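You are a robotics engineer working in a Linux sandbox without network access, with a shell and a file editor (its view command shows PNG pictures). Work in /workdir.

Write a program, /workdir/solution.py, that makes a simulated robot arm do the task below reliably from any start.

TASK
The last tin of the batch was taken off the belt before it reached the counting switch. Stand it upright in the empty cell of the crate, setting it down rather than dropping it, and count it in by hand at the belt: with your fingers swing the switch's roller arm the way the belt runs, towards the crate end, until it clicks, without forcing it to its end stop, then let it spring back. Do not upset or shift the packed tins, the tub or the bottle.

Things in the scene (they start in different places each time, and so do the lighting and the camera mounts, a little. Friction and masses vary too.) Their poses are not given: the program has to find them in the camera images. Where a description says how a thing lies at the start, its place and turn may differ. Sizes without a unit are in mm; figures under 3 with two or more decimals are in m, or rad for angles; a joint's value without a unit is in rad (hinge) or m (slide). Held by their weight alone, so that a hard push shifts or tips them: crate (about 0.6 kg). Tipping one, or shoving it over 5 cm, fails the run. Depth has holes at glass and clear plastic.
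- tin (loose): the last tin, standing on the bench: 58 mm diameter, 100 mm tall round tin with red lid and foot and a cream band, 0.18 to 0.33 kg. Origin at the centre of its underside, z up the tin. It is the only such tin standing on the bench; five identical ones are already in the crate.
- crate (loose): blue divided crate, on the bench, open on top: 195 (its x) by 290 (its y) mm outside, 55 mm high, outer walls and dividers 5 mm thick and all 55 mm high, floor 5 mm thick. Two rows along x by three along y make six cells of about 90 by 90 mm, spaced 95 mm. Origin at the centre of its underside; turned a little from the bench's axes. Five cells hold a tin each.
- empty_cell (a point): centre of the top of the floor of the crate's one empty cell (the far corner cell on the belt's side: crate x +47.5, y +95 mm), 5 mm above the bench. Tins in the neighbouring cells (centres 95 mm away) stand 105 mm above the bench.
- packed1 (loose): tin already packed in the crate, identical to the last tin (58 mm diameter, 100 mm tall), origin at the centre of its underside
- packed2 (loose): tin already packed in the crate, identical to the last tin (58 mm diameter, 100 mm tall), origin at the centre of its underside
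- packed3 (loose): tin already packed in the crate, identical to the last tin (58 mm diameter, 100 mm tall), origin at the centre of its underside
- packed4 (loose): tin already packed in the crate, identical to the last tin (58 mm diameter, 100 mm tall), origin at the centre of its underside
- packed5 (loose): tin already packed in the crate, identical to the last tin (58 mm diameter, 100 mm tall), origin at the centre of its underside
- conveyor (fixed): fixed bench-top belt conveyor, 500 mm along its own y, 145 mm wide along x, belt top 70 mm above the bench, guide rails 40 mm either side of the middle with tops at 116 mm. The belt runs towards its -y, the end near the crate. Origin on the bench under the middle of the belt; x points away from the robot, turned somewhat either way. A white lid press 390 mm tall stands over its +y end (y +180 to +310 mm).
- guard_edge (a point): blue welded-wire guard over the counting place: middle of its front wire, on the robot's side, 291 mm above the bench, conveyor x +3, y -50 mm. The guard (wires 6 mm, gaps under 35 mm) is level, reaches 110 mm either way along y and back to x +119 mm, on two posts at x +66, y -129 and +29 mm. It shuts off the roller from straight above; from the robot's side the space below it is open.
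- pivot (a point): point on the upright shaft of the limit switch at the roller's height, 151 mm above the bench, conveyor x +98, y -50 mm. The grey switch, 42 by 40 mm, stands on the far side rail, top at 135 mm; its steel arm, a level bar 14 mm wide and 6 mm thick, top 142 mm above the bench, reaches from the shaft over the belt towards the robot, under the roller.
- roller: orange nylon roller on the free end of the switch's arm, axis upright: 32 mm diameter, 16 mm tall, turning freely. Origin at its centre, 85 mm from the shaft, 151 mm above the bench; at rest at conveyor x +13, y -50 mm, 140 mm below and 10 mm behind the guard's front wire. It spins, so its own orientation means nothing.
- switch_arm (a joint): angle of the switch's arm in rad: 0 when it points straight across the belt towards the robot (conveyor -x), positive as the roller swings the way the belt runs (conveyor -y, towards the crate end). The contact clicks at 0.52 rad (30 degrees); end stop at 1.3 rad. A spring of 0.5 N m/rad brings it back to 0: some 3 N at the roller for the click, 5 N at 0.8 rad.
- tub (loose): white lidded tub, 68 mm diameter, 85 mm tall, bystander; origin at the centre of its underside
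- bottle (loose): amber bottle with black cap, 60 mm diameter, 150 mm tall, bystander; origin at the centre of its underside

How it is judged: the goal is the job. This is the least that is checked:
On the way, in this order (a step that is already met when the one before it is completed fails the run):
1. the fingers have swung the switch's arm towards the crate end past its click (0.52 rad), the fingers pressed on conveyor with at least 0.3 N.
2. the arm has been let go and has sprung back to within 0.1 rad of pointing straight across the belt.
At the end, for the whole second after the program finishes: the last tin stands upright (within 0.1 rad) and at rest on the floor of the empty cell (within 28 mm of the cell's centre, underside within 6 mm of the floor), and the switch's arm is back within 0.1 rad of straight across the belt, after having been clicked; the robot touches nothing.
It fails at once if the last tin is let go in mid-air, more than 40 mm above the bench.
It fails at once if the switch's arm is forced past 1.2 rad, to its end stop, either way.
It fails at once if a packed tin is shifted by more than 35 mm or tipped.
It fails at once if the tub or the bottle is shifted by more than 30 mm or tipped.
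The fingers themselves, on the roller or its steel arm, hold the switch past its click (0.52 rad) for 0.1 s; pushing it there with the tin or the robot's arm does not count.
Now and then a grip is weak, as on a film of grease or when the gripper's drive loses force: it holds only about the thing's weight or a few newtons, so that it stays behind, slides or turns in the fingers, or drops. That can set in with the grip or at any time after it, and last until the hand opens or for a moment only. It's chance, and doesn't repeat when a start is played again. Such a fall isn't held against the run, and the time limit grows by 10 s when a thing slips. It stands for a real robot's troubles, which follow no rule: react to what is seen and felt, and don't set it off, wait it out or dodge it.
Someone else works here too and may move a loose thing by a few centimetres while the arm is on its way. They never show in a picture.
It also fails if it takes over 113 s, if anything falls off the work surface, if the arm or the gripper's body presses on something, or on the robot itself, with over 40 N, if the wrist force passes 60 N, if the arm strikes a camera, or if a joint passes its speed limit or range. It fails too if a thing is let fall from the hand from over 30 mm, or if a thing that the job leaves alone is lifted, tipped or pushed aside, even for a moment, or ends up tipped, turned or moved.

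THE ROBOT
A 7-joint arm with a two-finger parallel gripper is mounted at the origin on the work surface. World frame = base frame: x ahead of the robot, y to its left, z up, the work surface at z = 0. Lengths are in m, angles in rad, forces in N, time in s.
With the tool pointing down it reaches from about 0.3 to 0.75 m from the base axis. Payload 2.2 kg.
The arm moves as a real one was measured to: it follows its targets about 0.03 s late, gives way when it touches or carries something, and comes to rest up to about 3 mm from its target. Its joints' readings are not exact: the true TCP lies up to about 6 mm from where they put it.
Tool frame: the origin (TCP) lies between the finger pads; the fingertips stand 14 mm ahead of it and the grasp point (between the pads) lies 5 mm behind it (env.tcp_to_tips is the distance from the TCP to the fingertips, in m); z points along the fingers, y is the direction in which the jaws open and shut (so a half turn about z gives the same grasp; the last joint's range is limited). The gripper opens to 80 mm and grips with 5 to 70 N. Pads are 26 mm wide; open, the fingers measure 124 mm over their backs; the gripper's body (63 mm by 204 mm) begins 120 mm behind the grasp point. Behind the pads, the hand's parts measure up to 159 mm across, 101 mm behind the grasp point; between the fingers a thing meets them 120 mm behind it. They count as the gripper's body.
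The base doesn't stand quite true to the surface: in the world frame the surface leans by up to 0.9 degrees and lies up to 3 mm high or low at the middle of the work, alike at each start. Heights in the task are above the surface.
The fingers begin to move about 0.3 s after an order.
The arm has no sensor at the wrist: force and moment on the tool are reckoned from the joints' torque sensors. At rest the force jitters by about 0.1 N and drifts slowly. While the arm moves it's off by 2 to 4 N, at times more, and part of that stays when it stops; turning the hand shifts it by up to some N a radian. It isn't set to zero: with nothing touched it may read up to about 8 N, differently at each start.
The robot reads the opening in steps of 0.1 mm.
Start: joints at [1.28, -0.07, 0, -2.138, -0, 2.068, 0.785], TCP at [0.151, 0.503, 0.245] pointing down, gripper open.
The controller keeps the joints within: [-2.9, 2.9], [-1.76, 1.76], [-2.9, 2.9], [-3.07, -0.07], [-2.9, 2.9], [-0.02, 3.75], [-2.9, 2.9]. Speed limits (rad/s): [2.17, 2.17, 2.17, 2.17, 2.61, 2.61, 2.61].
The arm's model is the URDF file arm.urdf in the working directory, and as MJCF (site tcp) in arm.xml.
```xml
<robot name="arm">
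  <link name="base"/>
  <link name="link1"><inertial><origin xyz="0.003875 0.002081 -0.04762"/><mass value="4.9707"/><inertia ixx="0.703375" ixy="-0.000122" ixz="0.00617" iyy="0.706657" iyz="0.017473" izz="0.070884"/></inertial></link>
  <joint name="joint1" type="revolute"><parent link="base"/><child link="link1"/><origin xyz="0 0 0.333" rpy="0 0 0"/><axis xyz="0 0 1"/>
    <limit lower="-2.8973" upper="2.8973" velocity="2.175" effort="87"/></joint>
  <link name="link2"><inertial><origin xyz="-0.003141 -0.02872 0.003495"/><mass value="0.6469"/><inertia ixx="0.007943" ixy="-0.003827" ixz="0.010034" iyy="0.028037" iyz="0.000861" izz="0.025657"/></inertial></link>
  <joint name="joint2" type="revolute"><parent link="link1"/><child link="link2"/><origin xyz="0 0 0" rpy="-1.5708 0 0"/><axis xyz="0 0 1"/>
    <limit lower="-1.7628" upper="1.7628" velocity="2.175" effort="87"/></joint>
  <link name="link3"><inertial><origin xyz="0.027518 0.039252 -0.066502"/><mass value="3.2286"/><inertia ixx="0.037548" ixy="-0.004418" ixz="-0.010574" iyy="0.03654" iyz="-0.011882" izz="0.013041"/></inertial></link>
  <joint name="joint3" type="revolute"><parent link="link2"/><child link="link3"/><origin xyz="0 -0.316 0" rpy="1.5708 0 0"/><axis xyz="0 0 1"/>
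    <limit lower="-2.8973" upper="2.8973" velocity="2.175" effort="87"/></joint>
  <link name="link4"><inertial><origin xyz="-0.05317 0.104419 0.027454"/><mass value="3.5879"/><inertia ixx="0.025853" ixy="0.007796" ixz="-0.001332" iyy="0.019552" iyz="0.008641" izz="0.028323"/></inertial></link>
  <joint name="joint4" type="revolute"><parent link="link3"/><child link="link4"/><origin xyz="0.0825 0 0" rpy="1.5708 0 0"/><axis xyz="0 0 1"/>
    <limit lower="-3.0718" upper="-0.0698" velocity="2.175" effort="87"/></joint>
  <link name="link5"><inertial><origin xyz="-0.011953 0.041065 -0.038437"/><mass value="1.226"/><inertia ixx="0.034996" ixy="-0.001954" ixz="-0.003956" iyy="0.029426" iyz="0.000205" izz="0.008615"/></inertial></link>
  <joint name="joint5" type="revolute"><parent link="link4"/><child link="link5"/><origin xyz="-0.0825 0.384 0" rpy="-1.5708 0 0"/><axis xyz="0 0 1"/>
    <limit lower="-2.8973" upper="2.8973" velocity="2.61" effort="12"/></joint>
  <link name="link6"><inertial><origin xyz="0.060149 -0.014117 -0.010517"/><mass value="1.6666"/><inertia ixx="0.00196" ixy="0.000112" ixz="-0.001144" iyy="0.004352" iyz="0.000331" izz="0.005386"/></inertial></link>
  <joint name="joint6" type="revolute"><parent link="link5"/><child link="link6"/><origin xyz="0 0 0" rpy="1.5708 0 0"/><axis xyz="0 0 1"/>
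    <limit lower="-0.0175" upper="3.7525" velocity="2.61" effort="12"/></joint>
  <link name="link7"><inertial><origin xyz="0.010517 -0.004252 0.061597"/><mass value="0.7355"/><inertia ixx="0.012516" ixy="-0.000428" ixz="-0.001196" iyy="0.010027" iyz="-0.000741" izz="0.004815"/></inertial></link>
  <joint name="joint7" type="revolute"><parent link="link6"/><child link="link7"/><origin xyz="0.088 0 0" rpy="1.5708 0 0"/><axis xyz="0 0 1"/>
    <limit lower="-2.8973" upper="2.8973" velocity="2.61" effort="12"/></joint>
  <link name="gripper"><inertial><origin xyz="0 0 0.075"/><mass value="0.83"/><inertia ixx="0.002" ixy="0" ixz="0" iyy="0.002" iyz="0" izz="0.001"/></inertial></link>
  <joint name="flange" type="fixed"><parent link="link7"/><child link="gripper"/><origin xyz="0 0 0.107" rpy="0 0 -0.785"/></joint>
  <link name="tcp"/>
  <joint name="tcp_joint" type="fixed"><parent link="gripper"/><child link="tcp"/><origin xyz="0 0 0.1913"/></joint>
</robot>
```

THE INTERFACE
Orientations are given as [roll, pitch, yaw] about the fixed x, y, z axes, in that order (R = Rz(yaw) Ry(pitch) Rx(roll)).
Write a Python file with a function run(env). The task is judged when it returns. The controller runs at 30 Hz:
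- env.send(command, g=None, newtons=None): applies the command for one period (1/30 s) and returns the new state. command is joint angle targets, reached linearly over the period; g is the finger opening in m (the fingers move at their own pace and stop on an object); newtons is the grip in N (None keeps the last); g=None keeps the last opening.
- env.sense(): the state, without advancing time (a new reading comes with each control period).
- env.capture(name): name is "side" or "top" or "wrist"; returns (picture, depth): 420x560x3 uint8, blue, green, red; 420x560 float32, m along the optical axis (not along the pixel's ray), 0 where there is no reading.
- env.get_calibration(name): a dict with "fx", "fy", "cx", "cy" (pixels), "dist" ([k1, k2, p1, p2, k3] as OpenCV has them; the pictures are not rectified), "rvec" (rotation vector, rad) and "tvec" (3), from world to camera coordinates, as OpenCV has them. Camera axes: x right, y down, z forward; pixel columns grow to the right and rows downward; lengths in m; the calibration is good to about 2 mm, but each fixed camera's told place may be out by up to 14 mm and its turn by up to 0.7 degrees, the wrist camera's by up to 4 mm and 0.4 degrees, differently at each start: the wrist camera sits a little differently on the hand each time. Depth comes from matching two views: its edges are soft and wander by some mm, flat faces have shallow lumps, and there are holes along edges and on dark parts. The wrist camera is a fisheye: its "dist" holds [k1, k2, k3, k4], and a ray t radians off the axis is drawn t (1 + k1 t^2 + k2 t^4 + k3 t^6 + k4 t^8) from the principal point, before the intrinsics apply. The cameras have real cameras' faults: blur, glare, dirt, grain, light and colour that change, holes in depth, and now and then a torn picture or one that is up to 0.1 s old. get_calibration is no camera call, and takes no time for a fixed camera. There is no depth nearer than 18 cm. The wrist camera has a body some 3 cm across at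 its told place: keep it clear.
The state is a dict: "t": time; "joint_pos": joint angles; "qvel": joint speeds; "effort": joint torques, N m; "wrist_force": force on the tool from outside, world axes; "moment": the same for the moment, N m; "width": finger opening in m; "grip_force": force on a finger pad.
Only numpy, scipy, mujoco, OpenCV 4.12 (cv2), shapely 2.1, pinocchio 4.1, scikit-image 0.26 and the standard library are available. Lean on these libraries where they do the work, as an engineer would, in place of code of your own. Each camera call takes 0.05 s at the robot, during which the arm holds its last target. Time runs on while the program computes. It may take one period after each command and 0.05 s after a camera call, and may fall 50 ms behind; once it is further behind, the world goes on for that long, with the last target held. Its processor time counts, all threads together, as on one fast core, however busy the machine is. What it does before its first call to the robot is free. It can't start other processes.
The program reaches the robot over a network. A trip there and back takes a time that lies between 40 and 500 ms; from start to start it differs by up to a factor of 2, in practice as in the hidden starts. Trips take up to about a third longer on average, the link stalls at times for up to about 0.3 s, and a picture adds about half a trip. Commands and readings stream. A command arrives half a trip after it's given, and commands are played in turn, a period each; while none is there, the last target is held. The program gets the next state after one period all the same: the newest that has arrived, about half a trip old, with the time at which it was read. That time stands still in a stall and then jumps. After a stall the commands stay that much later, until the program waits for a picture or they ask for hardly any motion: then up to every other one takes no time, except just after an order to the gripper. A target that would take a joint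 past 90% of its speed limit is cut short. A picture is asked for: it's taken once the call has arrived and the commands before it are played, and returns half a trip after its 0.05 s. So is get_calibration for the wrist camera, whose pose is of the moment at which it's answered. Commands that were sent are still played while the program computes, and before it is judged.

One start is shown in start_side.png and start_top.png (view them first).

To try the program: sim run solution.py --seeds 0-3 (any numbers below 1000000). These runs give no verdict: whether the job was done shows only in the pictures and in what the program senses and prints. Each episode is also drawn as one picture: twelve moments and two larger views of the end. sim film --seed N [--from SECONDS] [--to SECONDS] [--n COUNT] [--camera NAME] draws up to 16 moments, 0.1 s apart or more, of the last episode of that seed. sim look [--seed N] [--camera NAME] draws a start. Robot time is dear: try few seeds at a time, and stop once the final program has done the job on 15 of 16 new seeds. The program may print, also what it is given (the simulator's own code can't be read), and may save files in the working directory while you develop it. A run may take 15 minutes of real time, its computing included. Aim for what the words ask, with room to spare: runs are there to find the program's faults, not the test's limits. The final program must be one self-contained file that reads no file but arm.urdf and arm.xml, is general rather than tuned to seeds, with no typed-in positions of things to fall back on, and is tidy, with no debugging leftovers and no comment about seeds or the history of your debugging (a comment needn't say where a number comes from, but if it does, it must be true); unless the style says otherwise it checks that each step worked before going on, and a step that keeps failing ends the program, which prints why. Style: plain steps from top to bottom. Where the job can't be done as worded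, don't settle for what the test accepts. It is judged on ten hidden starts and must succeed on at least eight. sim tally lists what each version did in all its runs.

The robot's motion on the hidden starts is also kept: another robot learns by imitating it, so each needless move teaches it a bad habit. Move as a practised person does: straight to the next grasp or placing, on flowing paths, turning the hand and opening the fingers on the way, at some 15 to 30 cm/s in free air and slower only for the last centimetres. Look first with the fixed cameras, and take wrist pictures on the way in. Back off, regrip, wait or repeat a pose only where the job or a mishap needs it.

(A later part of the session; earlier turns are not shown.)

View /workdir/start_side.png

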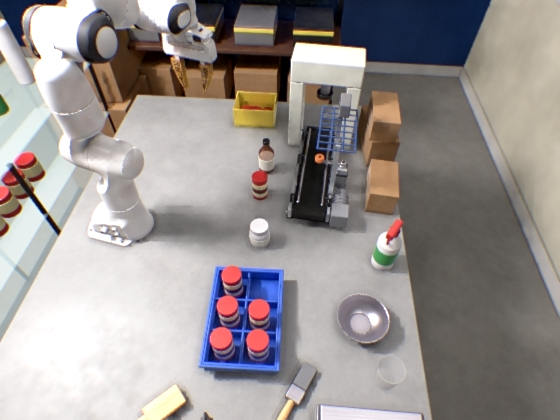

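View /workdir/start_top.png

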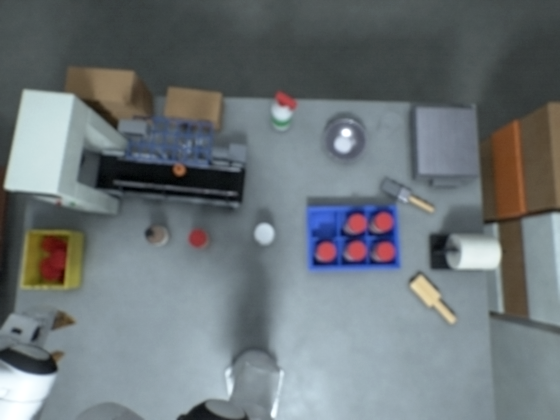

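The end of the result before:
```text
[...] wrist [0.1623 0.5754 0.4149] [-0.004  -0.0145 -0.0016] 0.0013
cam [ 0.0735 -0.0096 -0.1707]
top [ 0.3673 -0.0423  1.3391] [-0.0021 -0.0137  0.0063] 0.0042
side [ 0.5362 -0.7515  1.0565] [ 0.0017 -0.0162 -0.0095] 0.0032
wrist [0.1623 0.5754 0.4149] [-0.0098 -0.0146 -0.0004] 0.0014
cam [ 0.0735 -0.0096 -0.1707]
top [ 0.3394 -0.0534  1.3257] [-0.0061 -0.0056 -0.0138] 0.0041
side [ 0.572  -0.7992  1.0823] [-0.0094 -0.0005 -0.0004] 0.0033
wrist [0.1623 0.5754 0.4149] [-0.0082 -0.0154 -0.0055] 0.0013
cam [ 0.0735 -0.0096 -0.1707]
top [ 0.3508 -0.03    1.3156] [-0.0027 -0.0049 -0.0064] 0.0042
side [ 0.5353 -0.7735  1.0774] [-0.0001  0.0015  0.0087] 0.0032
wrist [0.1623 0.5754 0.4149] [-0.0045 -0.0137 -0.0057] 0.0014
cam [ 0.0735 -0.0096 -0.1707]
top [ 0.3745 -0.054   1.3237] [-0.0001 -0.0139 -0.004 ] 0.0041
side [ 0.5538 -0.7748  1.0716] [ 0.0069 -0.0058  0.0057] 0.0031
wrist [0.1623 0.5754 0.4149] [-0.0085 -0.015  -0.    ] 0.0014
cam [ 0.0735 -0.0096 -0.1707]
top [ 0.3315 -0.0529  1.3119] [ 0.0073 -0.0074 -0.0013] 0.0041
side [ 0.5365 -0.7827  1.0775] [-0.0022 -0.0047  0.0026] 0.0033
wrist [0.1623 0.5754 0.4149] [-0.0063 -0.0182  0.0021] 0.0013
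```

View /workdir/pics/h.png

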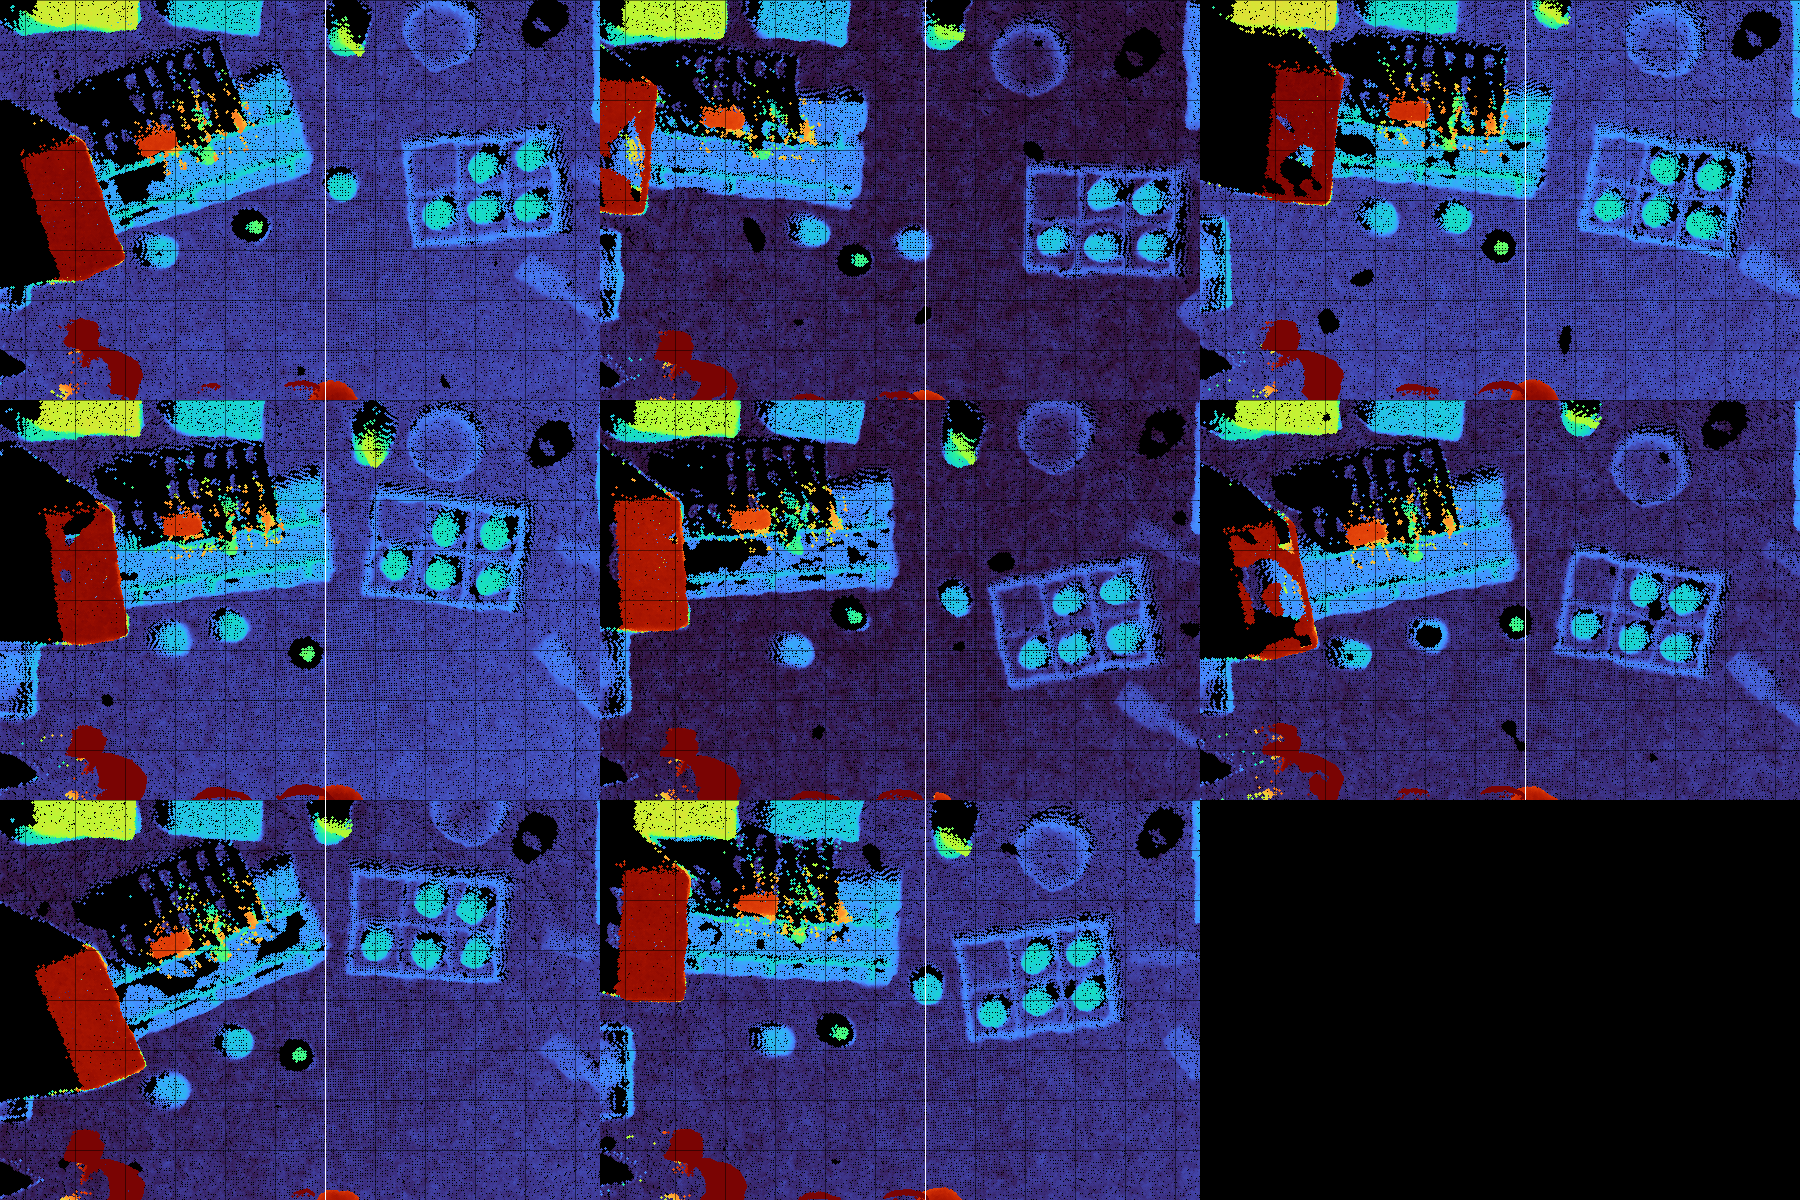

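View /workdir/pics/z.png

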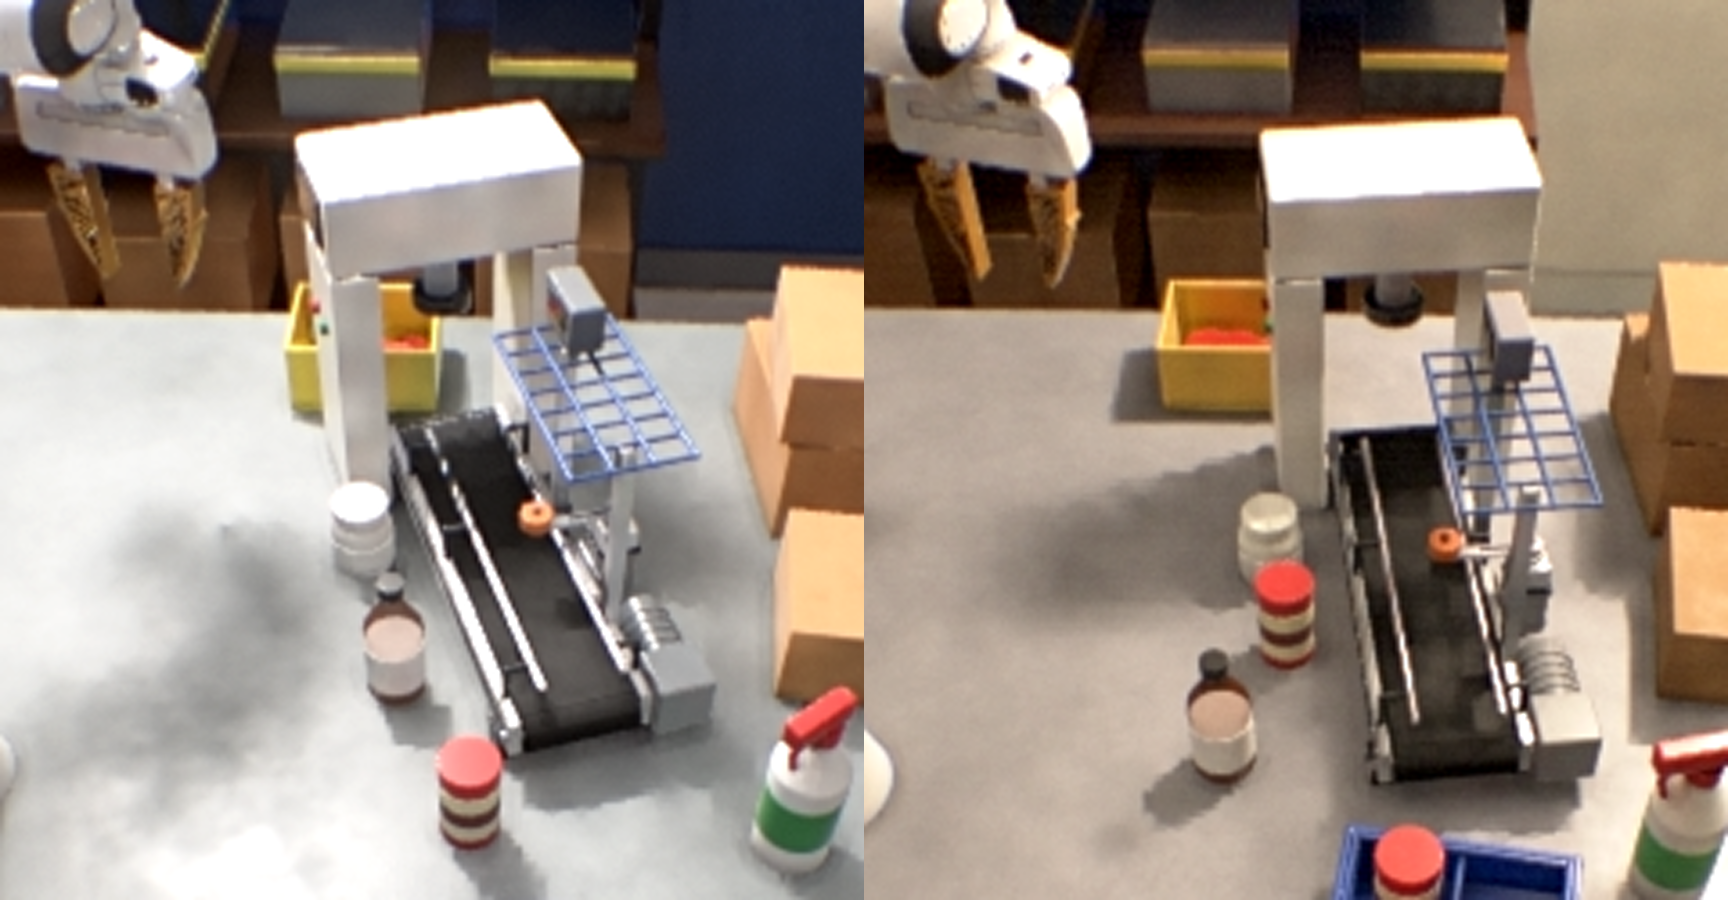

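```bash
cd /workdir; cat > p1.py <<'E'
"""Pack the last tin into the crate, then count it in at the conveyor's switch.

A hand pose is [x, y, z, yaw, lean]. The jaws always close level; yaw is the heading of the
hand's camera side, and lean swings the fingers from straight down towards that heading.
A place on the bench is [x, y, yaw]. Heights are above the bench, z is in the world frame.
"""
from dataclasses import dataclass
from functools import lru_cache

import cv2
import mujoco
import numpy as np
import shapely
from scipy.interpolate import BSpline
from scipy.ndimage import gaussian_filter1d
from scipy.optimize import least_squares
from scipy.spatial import cKDTree

cv2.setNumThreads(1)

TIN_RADIUS, TIN_HEIGHT = 0.029, 0.100
CRATE_FLOOR, CRATE_HEIGHT = 0.005, 0.055
CELLS = [(x, y) for x in (-0.0475, 0.0475) for y in (-0.095, 0.0, 0.095)]
EMPTY_CELL = CELLS[-1]
CRATE = shapely.box(-0.0975, -0.145, 0.0975, 0.145)
CRATE_WALLS = CRATE - shapely.MultiPoint(CELLS).buffer(0.045, cap_style="square")
PACKED_TINS = shapely.MultiPoint(CELLS[:-1]).buffer(TIN_RADIUS)
BELT = shapely.box(-0.0725, -0.25, 0.0725, 0.18)
PRESS = shapely.box(-0.14, 0.18, 0.14, 0.31)
GUARD = shapely.box(0.0, -0.163, 0.122, 0.063)
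RAIL_HEIGHT, GUARD_HEIGHT, PRESS_HEIGHT = 0.116, 0.291, 0.390
PIVOT = np.array([0.098, -0.050])
SWITCH_ARM, ROLLER_RADIUS, ROLLER_HEIGHT = 0.085, 0.016, 0.151
BOTTLE_RADIUS, BOTTLE_HEIGHT = 0.030, 0.150
WORK_CENTRE, WORK_REACH = np.array([0.5, 0.0]), np.array([0.4, 0.7])


class Failed(Exception):
    """A step of the job cannot be completed."""


# ---------------------------------------------------------------- geometry

def turn(yaw):
    return np.array([[np.cos(yaw), -np.sin(yaw)], [np.sin(yaw), np.cos(yaw)]])


def to_world(place, xy):
    return np.asarray(xy) @ turn(place[2]).T + place[:2]


def to_local(place, xy):
    return (np.asarray(xy) - place[:2]) @ turn(place[2])


def disc(radius):
    return shapely.Point(0, 0).buffer(radius)


def inside(shape, xy):
    shapely.prepare(shape)
    return shapely.contains_xy(shape, xy[..., 0], xy[..., 1])


def grid(centre, reach, step):
    """A raster of xy points with an odd number of rows and columns."""
    nx, ny = np.ceil(np.broadcast_to(reach, 2) / step).astype(int)
    return np.moveaxis(np.mgrid[-nx:nx + 1, -ny:ny + 1], 0, -1) * step + centre


# ---------------------------------------------------------------- seeing

@lru_cache
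def pixel_rays(fx, fy, cx, cy, dist):
    """For each pixel, its ray in camera coordinates, scaled to unit depth."""
    pixels = np.dstack(np.meshgrid(np.arange(560.0), np.arange(420.0))).reshape(-1, 1, 2)
    undistort = cv2.fisheye.undistortPoints if len(dist) == 4 else cv2.undistortPoints
    xy = undistort(pixels, np.array([[fx, 0, cx], [0, fy, cy], [0, 0, 1]]), np.array(dist))
    return np.dstack([xy.reshape(420, 560, 2), np.ones((420, 560))]).astype(np.float32)


class View:
    """One picture as world points, heights above the bench and colour masks."""

    def __init__(self, picture, depth, lens, rotation, origin, centre, reach):
        self.lens, self.rotation, self.origin = lens, rotation, origin
        rays = pixel_rays(lens["fx"], lens["fy"], lens["cx"], lens["cy"], tuple(lens["dist"]))
        self.rays = cv2.transform(rays, rotation)
        self.points = self.rays * depth[..., None] + origin.astype(np.float32)
        self.hole = depth <= 0
        self.plane = self._fit_bench(centre, reach)
        self.height = np.where(self.hole, np.nan, self.points[..., 2] - self.bench(self.points))

        colour = cv2.GaussianBlur(picture.astype(np.float32), (0, 0), 0.8)
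        grey = np.median(colour[::4, ::4][np.abs(self.height[::4, ::4]) < 0.008], axis=0) + 1
        b, g, r = cv2.split(colour * (grey.mean() / grey) + 4)
        self.red = (r > 1.3 * g) & (g - b < 0.3 * (r - b))
        self.orange = (r > 1.5 * b) & (r > 1.15 * g) & (g - b > 0.12 * (r - b))
        self.blue = (b > 1.35 * r) & (b > 1.15 * g)

    def _fit_bench(self, centre, reach):
        points = self.points[::4, ::4][~self.hole[::4, ::4]]
        points = points[(np.abs(points - [*centre, 0]) < [*reach, 0.035]).all(axis=1)]
        if len(points) < 100:
            raise Failed("the bench is not in the picture")
        basis = np.c_[points[:, :2], np.ones(len(points))]
        plane = np.array([0, 0, np.median(points[:, 2])])
        for band in (0.015, 0.008, 0.005, 0.004):
            near = np.abs(basis @ plane - points[:, 2]) < band
            plane = np.linalg.lstsq(basis[near], points[near, 2], rcond=None)[0]
        return plane

    def bench(self, xy):
        """World z of the bench under the given points."""
        return xy[..., 0] * self.plane[0] + xy[..., 1] * self.plane[1] + self.plane[2]

    def sample(self, xy, height, *images):
        """The images resampled on a level raster; NaN where it is out of the picture."""
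        p = (np.dstack([xy, self.bench(xy) + height]) - self.origin) @ self.rotation
        lens, k = self.lens, self.lens["dist"]
        off_axis = np.hypot(p[..., 0], p[..., 1]) + 1e-9
        if len(k) == 4:
            r, radial = np.arctan2(off_axis, p[..., 2]), [*k[::-1], 1]
        else:
            r, radial = off_axis / p[..., 2], [k[4], k[1], k[0], 1]
        scale = r * np.polyval(radial, r * r) / off_axis
        pixels = p[..., :2] * scale[..., None] * [lens["fx"], lens["fy"]] + [lens["cx"], lens["cy"]]
        return [cv2.remap(image.astype(np.float32), pixels.astype(np.float32), None,
                          cv2.INTER_NEAREST, borderValue=np.nan) for image in images]

    def section(self, xy, height, band, colour=True):
        """A level cut: +1 on surfaces of the colour, -1 where the camera sees through, else 0."""
        surface = (np.abs(self.height - height) < band) & colour
        return self.sample(xy, height, 1.0 * surface - (self.height < height - band))[0]


def match(xy, layers, yaws=(0.0,)):
    """The place at which shapes best cover their sections, and a score of at most 1.

    Each layer is (section, shape, width of the empty border expected around the shape).
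    """
    step = xy[1, 0, 0] - xy[0, 0, 0]
    scores = np.zeros((len(yaws), *xy.shape[:2]), np.float32)
    for section, shape, border in layers:
        outer = shape.buffer(border)
        local = grid(0, np.linalg.norm(shapely.get_coordinates(outer), axis=1).max(), step)
        on, off = inside(shape, local), inside(outer - shape, local)
        template = (on / on.sum() - off / off.sum()).astype(np.float32) / (2 * len(layers))
        middle = len(template) // 2
        for score, yaw in zip(scores, yaws):
            spin = cv2.getRotationMatrix2D((middle, middle), np.degrees(yaw), 1)
            score += cv2.filter2D(section, -1, cv2.warpAffine(template, spin, template.shape),
                                  borderType=cv2.BORDER_CONSTANT)
    peak = np.unravel_index(scores.argmax(), scores.shape)
    near = np.argwhere(scores > scores[peak] - 0.03)
    k, i, j = near[np.abs(near - peak).max(axis=1) <= 3].T
    places = np.c_[xy[i, j], np.asarray(yaws)[k]]
    return np.average(places, axis=0, weights=scores[k, i, j] - scores[peak] + 0.03), scores[peak]


def find_conveyor(view):
    def search(xy, yaws):
        return match(xy, [(view.section(xy, 0.085, 0.04), BELT, 0.03),
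                          (view.section(xy, PRESS_HEIGHT, 0.03), PRESS, 0.03)], yaws)
    rough, _ = search(grid(WORK_CENTRE, WORK_REACH, 0.012), np.arange(-0.7, 0.71, 0.07))
    return search(grid(rough[:2], (0.28, 0.36), 0.005), rough[2] + np.linspace(-0.06, 0.06, 7))


def find_crate(view):
    xy = grid(WORK_CENTRE, WORK_REACH, 0.006)
    blue, = view.sample(xy, CRATE_HEIGHT, view.blue)
    return match(xy, [(np.nan_to_num(2 * blue - 1), CRATE - PACKED_TINS, 0.02),
                      (view.section(xy, CRATE_FLOOR + TIN_HEIGHT, 0.025), PACKED_TINS, 0.015)],
                 np.arange(-0.6, 0.61, 0.05))


def find_tin(view, crate):
    xy = grid(WORK_CENTRE, WORK_REACH, 0.004)
    s = view.section(xy, TIN_HEIGHT, 0.022, view.red)
    s[inside(CRATE, to_local(crate, xy))] = 0
    return match(xy, [(s, disc(TIN_RADIUS), 0.012)])


def find_bottle(views):
    xy = grid(WORK_CENTRE, WORK_REACH, 0.005)
    return match(xy, [(np.nan_to_num(2 * v.sample(xy, 0.08, v.hole)[0] - 1), disc(BOTTLE_RADIUS), 0.02) for v in views])

def find_roller(view, guess):
    xy = grid(guess, 0.08, 0.001)
    return match(xy, [(np.nan_to_num(2 * view.sample(xy, ROLLER_HEIGHT, view.orange)[0] - 1), disc(ROLLER_RADIUS), 0.008)])
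E
cat > t1.py <<'E'
from p1 import *
import pickle,time
np.set_printoptions(precision=3,suppress=True)
for i in range(8):
    d=pickle.load(open(f'data/s{i}.pkl','rb'));V=[]
    for n in ['top','side']:
        t=time.time()
        im,dp,c=d[n];R=cv2.Rodrigues(c['rvec'])[0].T
        v=View(im,dp,c,R,-R@c['tvec'],WORK_CENTRE,WORK_REACH);V.append(v);t1=time.time()
        cv=find_conveyor(v);cr=find_crate(v);tn=find_tin(v,cr[0]);ro=find_roller(v,to_world(cv[0],[.013,-.05]))
        print(i,n[:3],*['%s %.2f'%x for x in (cv,cr,tn)],to_local(cv[0],ro[0][:2]),'%.2f'%ro[1],'t %.2f %.2f'%(t1-t,time.time()-t1))
        if n=='top':
            L=to_local(cv[0],v.points[abs(v.height-.39)<.012][:,:2]);L=L[(abs(L[:,0])<.17)&(L[:,1]>.1)];print('    press',np.percentile(L,[.5,99.5],axis=0).T.ravel(),'tin',to_local(cv[0],tn[0][:2]))
    print('   bottle',find_bottle(V))
E
python3 t1.py
```

```text
Traceback (most recent call last):
  File "/workdir/t1.py", line 10, in <module>
    cv=find_conveyor(v);cr=find_crate(v);tn=find_tin(v,cr[0]);ro=find_roller(v,to_world(cv[0],[.013,-.05]))
  File "/workdir/p1.py", line 165, in find_conveyor
    rough, _ = search(grid(WORK_CENTRE, WORK_REACH, 0.012), np.arange(-0.7, 0.71, 0.07))
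               ~~~~~~^^^^^^^^^^^^^^^^^^^^^^^^^^^^^^^^^^^^^^^^^^^^^^^^^^^^^^^^^^^^^^^^^^^
  File "/workdir/p1.py", line 163, in search
    return match(xy, [(view.section(xy, 0.085, 0.04), BELT, 0.03),
  File "/workdir/p1.py", line 158, in match
    return np.average(places, axis=0, weights=scores[k, i, j] - scores[peak] + 0.03), scores[peak]
           ~~~~~~~~~~^^^^^^^^^^^^^^^^^^^^^^^^^^^^^^^^^^^^^^^^^^^^^^^^^^^^^^^^^^^^^^^
ZeroDivisionError: Weights sum to zero, can't be normalized
```

```bash
cd /workdir; python3 - <<'E'
s=open('p1.py').read()
s=s.replace('height, *images','height, image').replace('The images resampled on a level raster; NaN','The image resampled on a level raster; 0')
s=s.replace('''[cv2.remap(image.astype(np.float32), pixels.astype(np.float32), None,
                          cv2.INTER_NEAREST, borderValue=np.nan) for image in images]''','cv2.remap(np.float32(image), np.float32(pixels), None, cv2.INTER_LINEAR)')
s=s.replace('height - band))[0]','height - band))').replace('blue, = view.sample(xy, CRATE_HEIGHT, view.blue)','blue = view.sample(xy, CRATE_HEIGHT, view.blue)').replace('v.hole)[0]','v.hole)').replace('view.orange)[0]','view.orange)')
open('p1.py','w').write(s)
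E
python3 t1.py
```

```text
0 top [0.549 0.268 0.3  ] 0.60 [ 0.524 -0.313  0.079] 0.56 [ 0.524 -0.032  0.   ] 0.79 [ 0.021 -0.048] 0.61 t 0.03 0.14
    press [-0.127  0.129  0.182  0.312] tin [-0.113 -0.279]
0 sid [0.545 0.228 0.325] 0.50 [ 0.513 -0.323  0.095] 0.57 [ 0.512 -0.047  0.   ] 0.69 [ 0.01  -0.022] 0.52 t 0.02 0.14
   bottle (array([0.434, 0.131, 0.   ]), np.float32(0.5378404))
1 top [ 0.578  0.358 -0.102] 0.50 [ 0.456 -0.349 -0.036] 0.52 [0.435 0.22  0.   ] 0.78 [ 0.012 -0.025] 0.58 t 0.01 0.14
    press [-0.125  0.133  0.192  0.321] tin [-0.128 -0.152]
1 sid [ 0.59   0.298 -0.105] 0.54 [ 0.465 -0.379 -0.028] 0.62 [0.448 0.185 0.   ] 0.68 [ 0.012 -0.017] 0.60 t 0.01 0.14
   bottle (array([ 0.784, -0.418,  0.   ]), np.float32(0.5722996))
2 top [ 0.597  0.199 -0.107] 0.56 [ 0.515 -0.268 -0.181] 0.53 [0.462 0.135 0.   ] 0.80 [ 0.011 -0.028] 0.50 t 0.01 0.14
    press [-0.125  0.129  0.184  0.312] tin [-0.128 -0.078]
2 sid [ 0.598  0.176 -0.092] 0.51 [ 0.518 -0.265 -0.18 ] 0.55 [0.464 0.136 0.   ] 0.64 [ 0.007 -0.028] 0.58 t 0.01 0.14
   bottle (array([0.405, 0.05 , 0.   ]), np.float32(0.6511004))
3 top [0.575 0.23  0.125] 0.60 [ 0.595 -0.237 -0.136] 0.54 [0.445 0.183 0.   ] 0.77 [ 0.016 -0.053] 0.57 t 0.01 0.14
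    press [-0.123  0.13   0.184  0.313] tin [-0.135 -0.031]
3 sid [0.59  0.203 0.123] 0.55 [ 0.602 -0.236 -0.133] 0.54 [0.455 0.181 0.   ] 0.67 [ 0.013 -0.031] 0.59 t 0.01 0.14
   bottle (array([0.396, 0.038, 0.   ]), np.float32(0.6139778))
4 top [0.58  0.299 0.047] 0.57 [ 0.45  -0.292  0.181] 0.55 [ 0.496 -0.06   0.   ] 0.76 [ 0.017 -0.027] 0.48 t 0.01 0.14
    press [-0.123  0.129  0.183  0.314] tin [-0.101 -0.355]
4 sid [0.585 0.251 0.072] 0.52 [ 0.458 -0.306  0.186] 0.56 [ 0.497 -0.075  0.   ] 0.60 [-0.002 -0.067] 0.51 t 0.01 0.14
   bottle (array([0.465, 0.141, 0.   ]), np.float32(0.64893144))
5 top [0.561 0.256 0.183] 0.51 [ 0.47  -0.221 -0.219] 0.55 [0.392 0.336 0.   ] 0.74 [ 0.02  -0.039] 0.83 t 0.01 0.14
    press [-0.123  0.133  0.186  0.316] tin [-0.152  0.109]
5 sid [0.561 0.222 0.21 ] 0.55 [ 0.471 -0.231 -0.182] 0.55 [0.383 0.317 0.   ] 0.45 [ 0.013 -0.026] 0.65 t 0.01 0.14
   bottle (array([0.449, 0.014, 0.   ]), np.float32(0.697211))
6 top [0.55  0.239 0.376] 0.60 [ 0.642 -0.202 -0.075] 0.54 [0.416 0.172 0.   ] 0.82 [ 0.017 -0.033] 0.52 t 0.01 0.14
    press [-0.125  0.13   0.183  0.313] tin [-0.15  -0.013]
6 sid [0.574 0.21  0.372] 0.49 [ 0.653 -0.198 -0.064] 0.47 [0.43  0.169 0.   ] 0.69 [ 0.018 -0.022] 0.54 t 0.01 0.14
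   bottle (array([0.394, 0.054, 0.   ]), np.float32(0.5257039))
7 top [ 0.609  0.294 -0.066] 0.59 [ 0.536 -0.222  0.135] 0.55 [ 0.52  -0.006  0.   ] 0.79 [ 0.017 -0.055] 0.50 t 0.01 0.14
    press [-0.122  0.128  0.185  0.315] tin [-0.069 -0.306]
7 sid [ 0.608  0.264 -0.064] 0.51 [ 0.53  -0.221  0.147] 0.54 [ 0.514 -0.005  0.   ] 0.63 [ 0.013 -0.02 ] 0.54 t 0.01 0.14
   bottle (array([0.43 , 0.169, 0.   ]), np.float32(0.6278384))
```

```bash
cd /workdir; cat > t2.py <<'E'
from p1 import *
import pickle,time
rows=[[],[],[],[]]
for i in range(8):
    d=pickle.load(open(f'data/s{i}.pkl','rb'));V=[]
    for j,n in enumerate(['top','side']):
        im,dp,c=d[n];R=cv2.Rodrigues(c['rvec'])[0].T
        v=View(im,dp,c,R,-R@c['tvec'],WORK_CENTRE,WORK_REACH)
        if j==0: cv=find_conveyor(v)[0]
        xy=grid(to_world(cv,[.013,-.05]),.06,.0006)
        o=np.dstack([v.sample(xy,.151,im[...,k]) for k in range(3)]).astype('u1')
        rows[2*j].append(o);rows[2*j+1].append(np.dstack([v.sample(xy,.151,m)*255 for m in (abs(v.height-.151)<.025,v.orange,v.red)]).astype('u1'))
        f=o.reshape(-1,3).astype(int);print(i,n,np.median(f[np.argsort(f[:,0]-f[:,2])[:1200]],axis=0))
cv2.imwrite('pics/z.png',np.vstack([np.hstack(r) for r in rows]))
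E
python3 t2.py
```

View /workdir/pics/z.png

```text
0 top [104. 128. 168.]
0 side [122. 173. 246.]
1 top [113. 142. 197.]
1 side [115. 171. 244.]
2 top [ 76. 103. 146.]
2 side [103. 119. 173.]
3 top [ 81. 100. 136.]
3 side [ 71. 117. 214.]
4 top [ 51.  72. 112.]
4 side [ 49.  83. 182.]
5 top [130. 135. 175.]
5 side [111. 145. 227.]
6 top [ 57.  79. 126.]
6 side [16.  36.  75.5]
7 top [ 76. 107. 155.]
7 side [107. 173. 240.]
```

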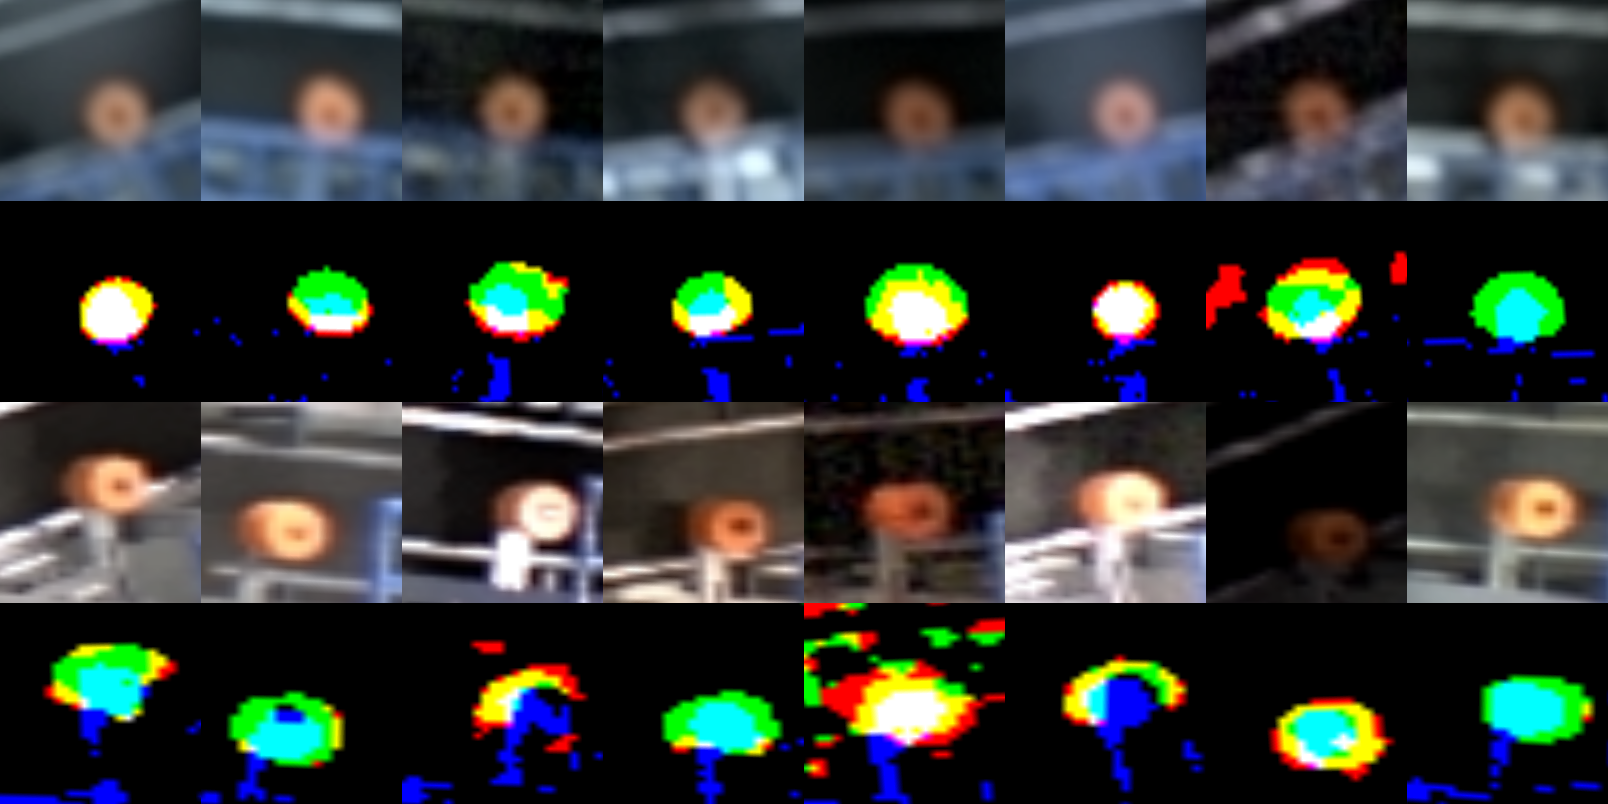

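```bash
cd /workdir; cat > k.py <<'E'
import numpy as np,mujoco,cv2,time
from scipy.spatial.transform import Rotation
np.set_printoptions(precision=2,suppress=True,linewidth=200)
M=mujoco.MjModel.from_xml_path('arm.xml');D=mujoco.MjData(M)
def fk(q):
    D.qpos[:]=q;mujoco.mj_kinematics(M,D);return D.site_xpos[0].copy(),D.site_xmat[0].reshape(3,3).copy()
def ori(p): return Rotation.from_euler('xyz',[np.pi,-p[4],p[3]]).as_matrix()
def ik(pose,seed):
    q=seed.copy();R=ori(pose);J=np.zeros((6,7));lo,hi=M.jnt_range.T
    for i in range(120):
        p,r=fk(q);e=np.r_[pose[:3]-p,0.3*cv2.Rodrigues(R@r.T)[0].ravel()]
        if abs(e).max()<1e-4: return q
        mujoco.mj_comPos(M,D);mujoco.mj_jacSite(M,D,J[:3],J[3:],0);J[3:]*=.3
        dq=J.T@np.linalg.solve(J@J.T+1e-4*np.eye(6),e)
        q=np.clip(q+dq*min(1,.2/abs(dq).max()),lo+.1,hi-.1)
q0=ik(np.array([.55,-.15,.2,-.7,0]),np.array([0,0,0,-2,0,2,.785]))
print(q0)
for x,y,c in [(.58,.23,.3),(.59,.31,-.1),(.61,.15,-.1),(.6,.19,.12),(.59,.2,.38),(.56,.15,.42),(.56,.33,-.15),(.56,.15,.1)]:
  for lean in (.8,.9):
    for dy in (-.2,0,.2):
        a=c+dy
        p=np.array([x,y+.04,.153,a,lean]);pre=p.copy();pre[:3]-=.07*ori(p)[:,2]
        e=p.copy();e[:2]+=np.array([[np.cos(c),-np.sin(c)],[np.sin(c),np.cos(c)]])@[.02,-.08]
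        q1=ik(pre,q0);q2=ik(p,q1) if q1 is not None else None;q3=ik(e,q2) if q2 is not None else None
        print((x,y,c),lean,dy,q1,None if q3 is None else (q3,abs(q2-q1).max().round(2),abs(q3-q2).max().round(2)))
E
python3 k.py | sed 's/np.float64//g;s/array//'
```

```text
[-0.13  0.11 -0.14 -2.04  0.02  2.15  1.21]
(0.58, 0.23, 0.3) 0.8 -0.2 [-0.96 -0.46  1.34 -2.56 -1.02  3.3   2.29] (([-1.68, -0.67,  1.8 , -2.37, -0.97,  3.62,  2.25]), (0.46), (0.25))
(0.58, 0.23, 0.3) 0.8 0 [-0.87 -0.22  1.33 -2.71 -0.12  3.45  1.16] (([-2.18, -0.33,  2.36, -2.47, -0.56,  3.59,  1.4 ]), (0.9), (0.42))
(0.58, 0.23, 0.3) 0.8 0.2 [ 1.18 -0.06 -0.84 -2.71 -0.25  3.47  0.88] None
(0.58, 0.23, 0.3) 0.9 -0.2 [-1.   -0.69  1.46 -2.68 -0.58  3.51  2.05] None
(0.58, 0.23, 0.3) 0.9 0 None None
(0.58, 0.23, 0.3) 0.9 0.2 None None
(0.59, 0.31, -0.1) 0.8 -0.2 [ 0.21  0.23  0.62 -2.11 -1.25  2.26  2.76] None
(0.59, 0.31, -0.1) 0.8 0 [ 0.04  0.13  0.7  -2.24 -1.36  2.5   2.68] (([-0.09,  0.24,  0.59, -2.23, -1.65,  2.63,  2.79]), (0.21), (0.16))
(0.59, 0.31, -0.1) 0.8 0.2 [-0.2   0.08  0.81 -2.32 -1.51  2.74  2.62] (([-0.31,  0.26,  0.72, -2.24, -1.87,  2.79,  2.76]), (0.28), (0.16))
(0.59, 0.31, -0.1) 0.9 -0.2 None None
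(0.59, 0.31, -0.1) 0.9 0 None None
(0.59, 0.31, -0.1) 0.9 0.2 None None
(0.61, 0.15, -0.1) 0.8 -0.2 [-0.08 -0.04  0.55 -2.41 -1.34  2.62  2.7 ] None
(0.61, 0.15, -0.1) 0.8 0 [-0.37 -0.1   0.71 -2.47 -1.53  2.88  2.67] None
(0.61, 0.15, -0.1) 0.8 0.2 [-1.12 -0.39  1.35 -2.65 -0.68  3.44  1.79] (([-1.93, -0.46,  1.94, -2.51, -0.72,  3.65,  1.72]), (0.56), (0.25))
(0.61, 0.15, -0.1) 0.9 -0.2 None None
(0.61, 0.15, -0.1) 0.9 0 None None
(0.61, 0.15, -0.1) 0.9 0.2 [-1.2  -0.49  1.52 -2.75 -0.33  3.63  1.59] None
(0.6, 0.19, 0.12) 0.8 -0.2 [-0.33 -0.08  0.76 -2.45 -1.47  2.82  2.66] None
(0.6, 0.19, 0.12) 0.8 0 [-1.08 -0.43  1.37 -2.61 -0.83  3.41  2.  ] (([-1.84, -0.56,  1.89, -2.43, -0.83,  3.64,  1.94]), (0.49), (0.26))
(0.6, 0.19, 0.12) 0.8 0.2 [-0.2  -0.04  0.64 -2.71  0.2   3.47  0.69] (([-0.47,  0.29,  0.74, -2.52,  0.23,  3.55,  0.39]), (0.43), (0.35))
(0.6, 0.19, 0.12) 0.9 -0.2 None None
(0.6, 0.19, 0.12) 0.9 0 [-1.13 -0.57  1.51 -2.72 -0.41  3.59  1.75] None
(0.6, 0.19, 0.12) 0.9 0.2 None None
(0.59, 0.2, 0.38) 0.8 -0.2 [-0.98 -0.36  1.34 -2.68 -0.48  3.42  1.62] (([-2.  , -0.43,  2.13, -2.43, -0.65,  3.58,  1.64]), (0.63), (0.4))
(0.59, 0.2, 0.38) 0.8 0 [ 0.3  -0.05  0.09 -2.73  0.02  3.48  0.78] (([-0.03,  0.27,  0.19, -2.47, -0.34,  3.53,  0.9 ]), (0.26), (0.42))
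(0.59, 0.2, 0.38) 0.8 0.2 [ 1.78 -0.37 -1.33 -2.67  0.61  3.44 -0.14] (([ 2.25, -0.53, -1.95, -2.43,  0.44,  3.42, -0.22]), (0.6), (0.13))
(0.59, 0.2, 0.38) 0.9 -0.2 [-1.1  -0.46  1.53 -2.76 -0.21  3.62  1.48] None
(0.59, 0.2, 0.38) 0.9 0 None None
(0.59, 0.2, 0.38) 0.9 0.2 [ 1.88 -0.41 -1.55 -2.77  0.15  3.63  0.18] None
(0.56, 0.15, 0.42) 0.8 -0.2 [-0.39 -0.24  0.77 -2.87 -0.05  3.48  1.05] None
(0.56, 0.15, 0.42) 0.8 0 [ 0.97 -0.22 -0.69 -2.87  0.02  3.49  0.57] None
(0.56, 0.15, 0.42) 0.8 0.2 [ 1.44 -0.5  -1.11 -2.78  0.69  3.38 -0.36] (([ 1.94, -0.59, -1.75, -2.52,  0.51,  3.37, -0.43]), (0.57), (0.17))
(0.56, 0.15, 0.42) 0.9 -0.2 None None
(0.56, 0.15, 0.42) 0.9 0 None None
(0.56, 0.15, 0.42) 0.9 0.2 [ 1.55 -0.63 -1.33 -2.87  0.36  3.56 -0.22] None
(0.56, 0.33, -0.15) 0.8 -0.2 None None
(0.56, 0.33, -0.15) 0.8 0 [ 0.03  0.15  0.81 -2.23 -1.31  2.38  2.74] None
(0.56, 0.33, -0.15) 0.8 0.2 [-0.27  0.06  1.   -2.33 -1.43  2.63  2.66] None
(0.56, 0.33, -0.15) 0.9 -0.2 None None
(0.56, 0.33, -0.15) 0.9 0 None None
(0.56, 0.33, -0.15) 0.9 0.2 [-0.94 -0.47  1.59 -2.39 -1.28  3.03  2.8 ] (([-1.27, -1.05,  1.6 , -2.4 , -1.04,  3.65,  2.79]), (0.32), (0.38))
(0.56, 0.15, 0.1) 0.8 -0.2 [-0.74 -0.5   1.1  -2.69 -0.97  3.19  2.35] (([-1.55, -0.75,  1.59, -2.54, -0.96,  3.64,  2.35]), (0.56), (0.25))
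(0.56, 0.15, 0.1) 0.8 0 [-0.72 -0.42  1.07 -2.83 -0.38  3.42  1.56] (([-1.78, -0.36,  1.87, -2.65, -0.48,  3.64,  1.48]), (0.71), (0.35))
(0.56, 0.15, 0.1) 0.8 0.2 [ 0.12 -0.18  0.22 -2.87  0.01  3.5   0.83] (([-0.21,  0.15,  0.29, -2.67, -0.3 ,  3.61,  0.86]), (0.3), (0.49))
(0.56, 0.15, 0.1) 0.9 -0.2 [-0.88 -0.77  1.29 -2.77 -0.77  3.4   2.34] None
(0.56, 0.15, 0.1) 0.9 0 [-0.9  -0.5   1.33 -2.9  -0.19  3.62  1.51] None
(0.56, 0.15, 0.1) 0.9 0.2 None None
```

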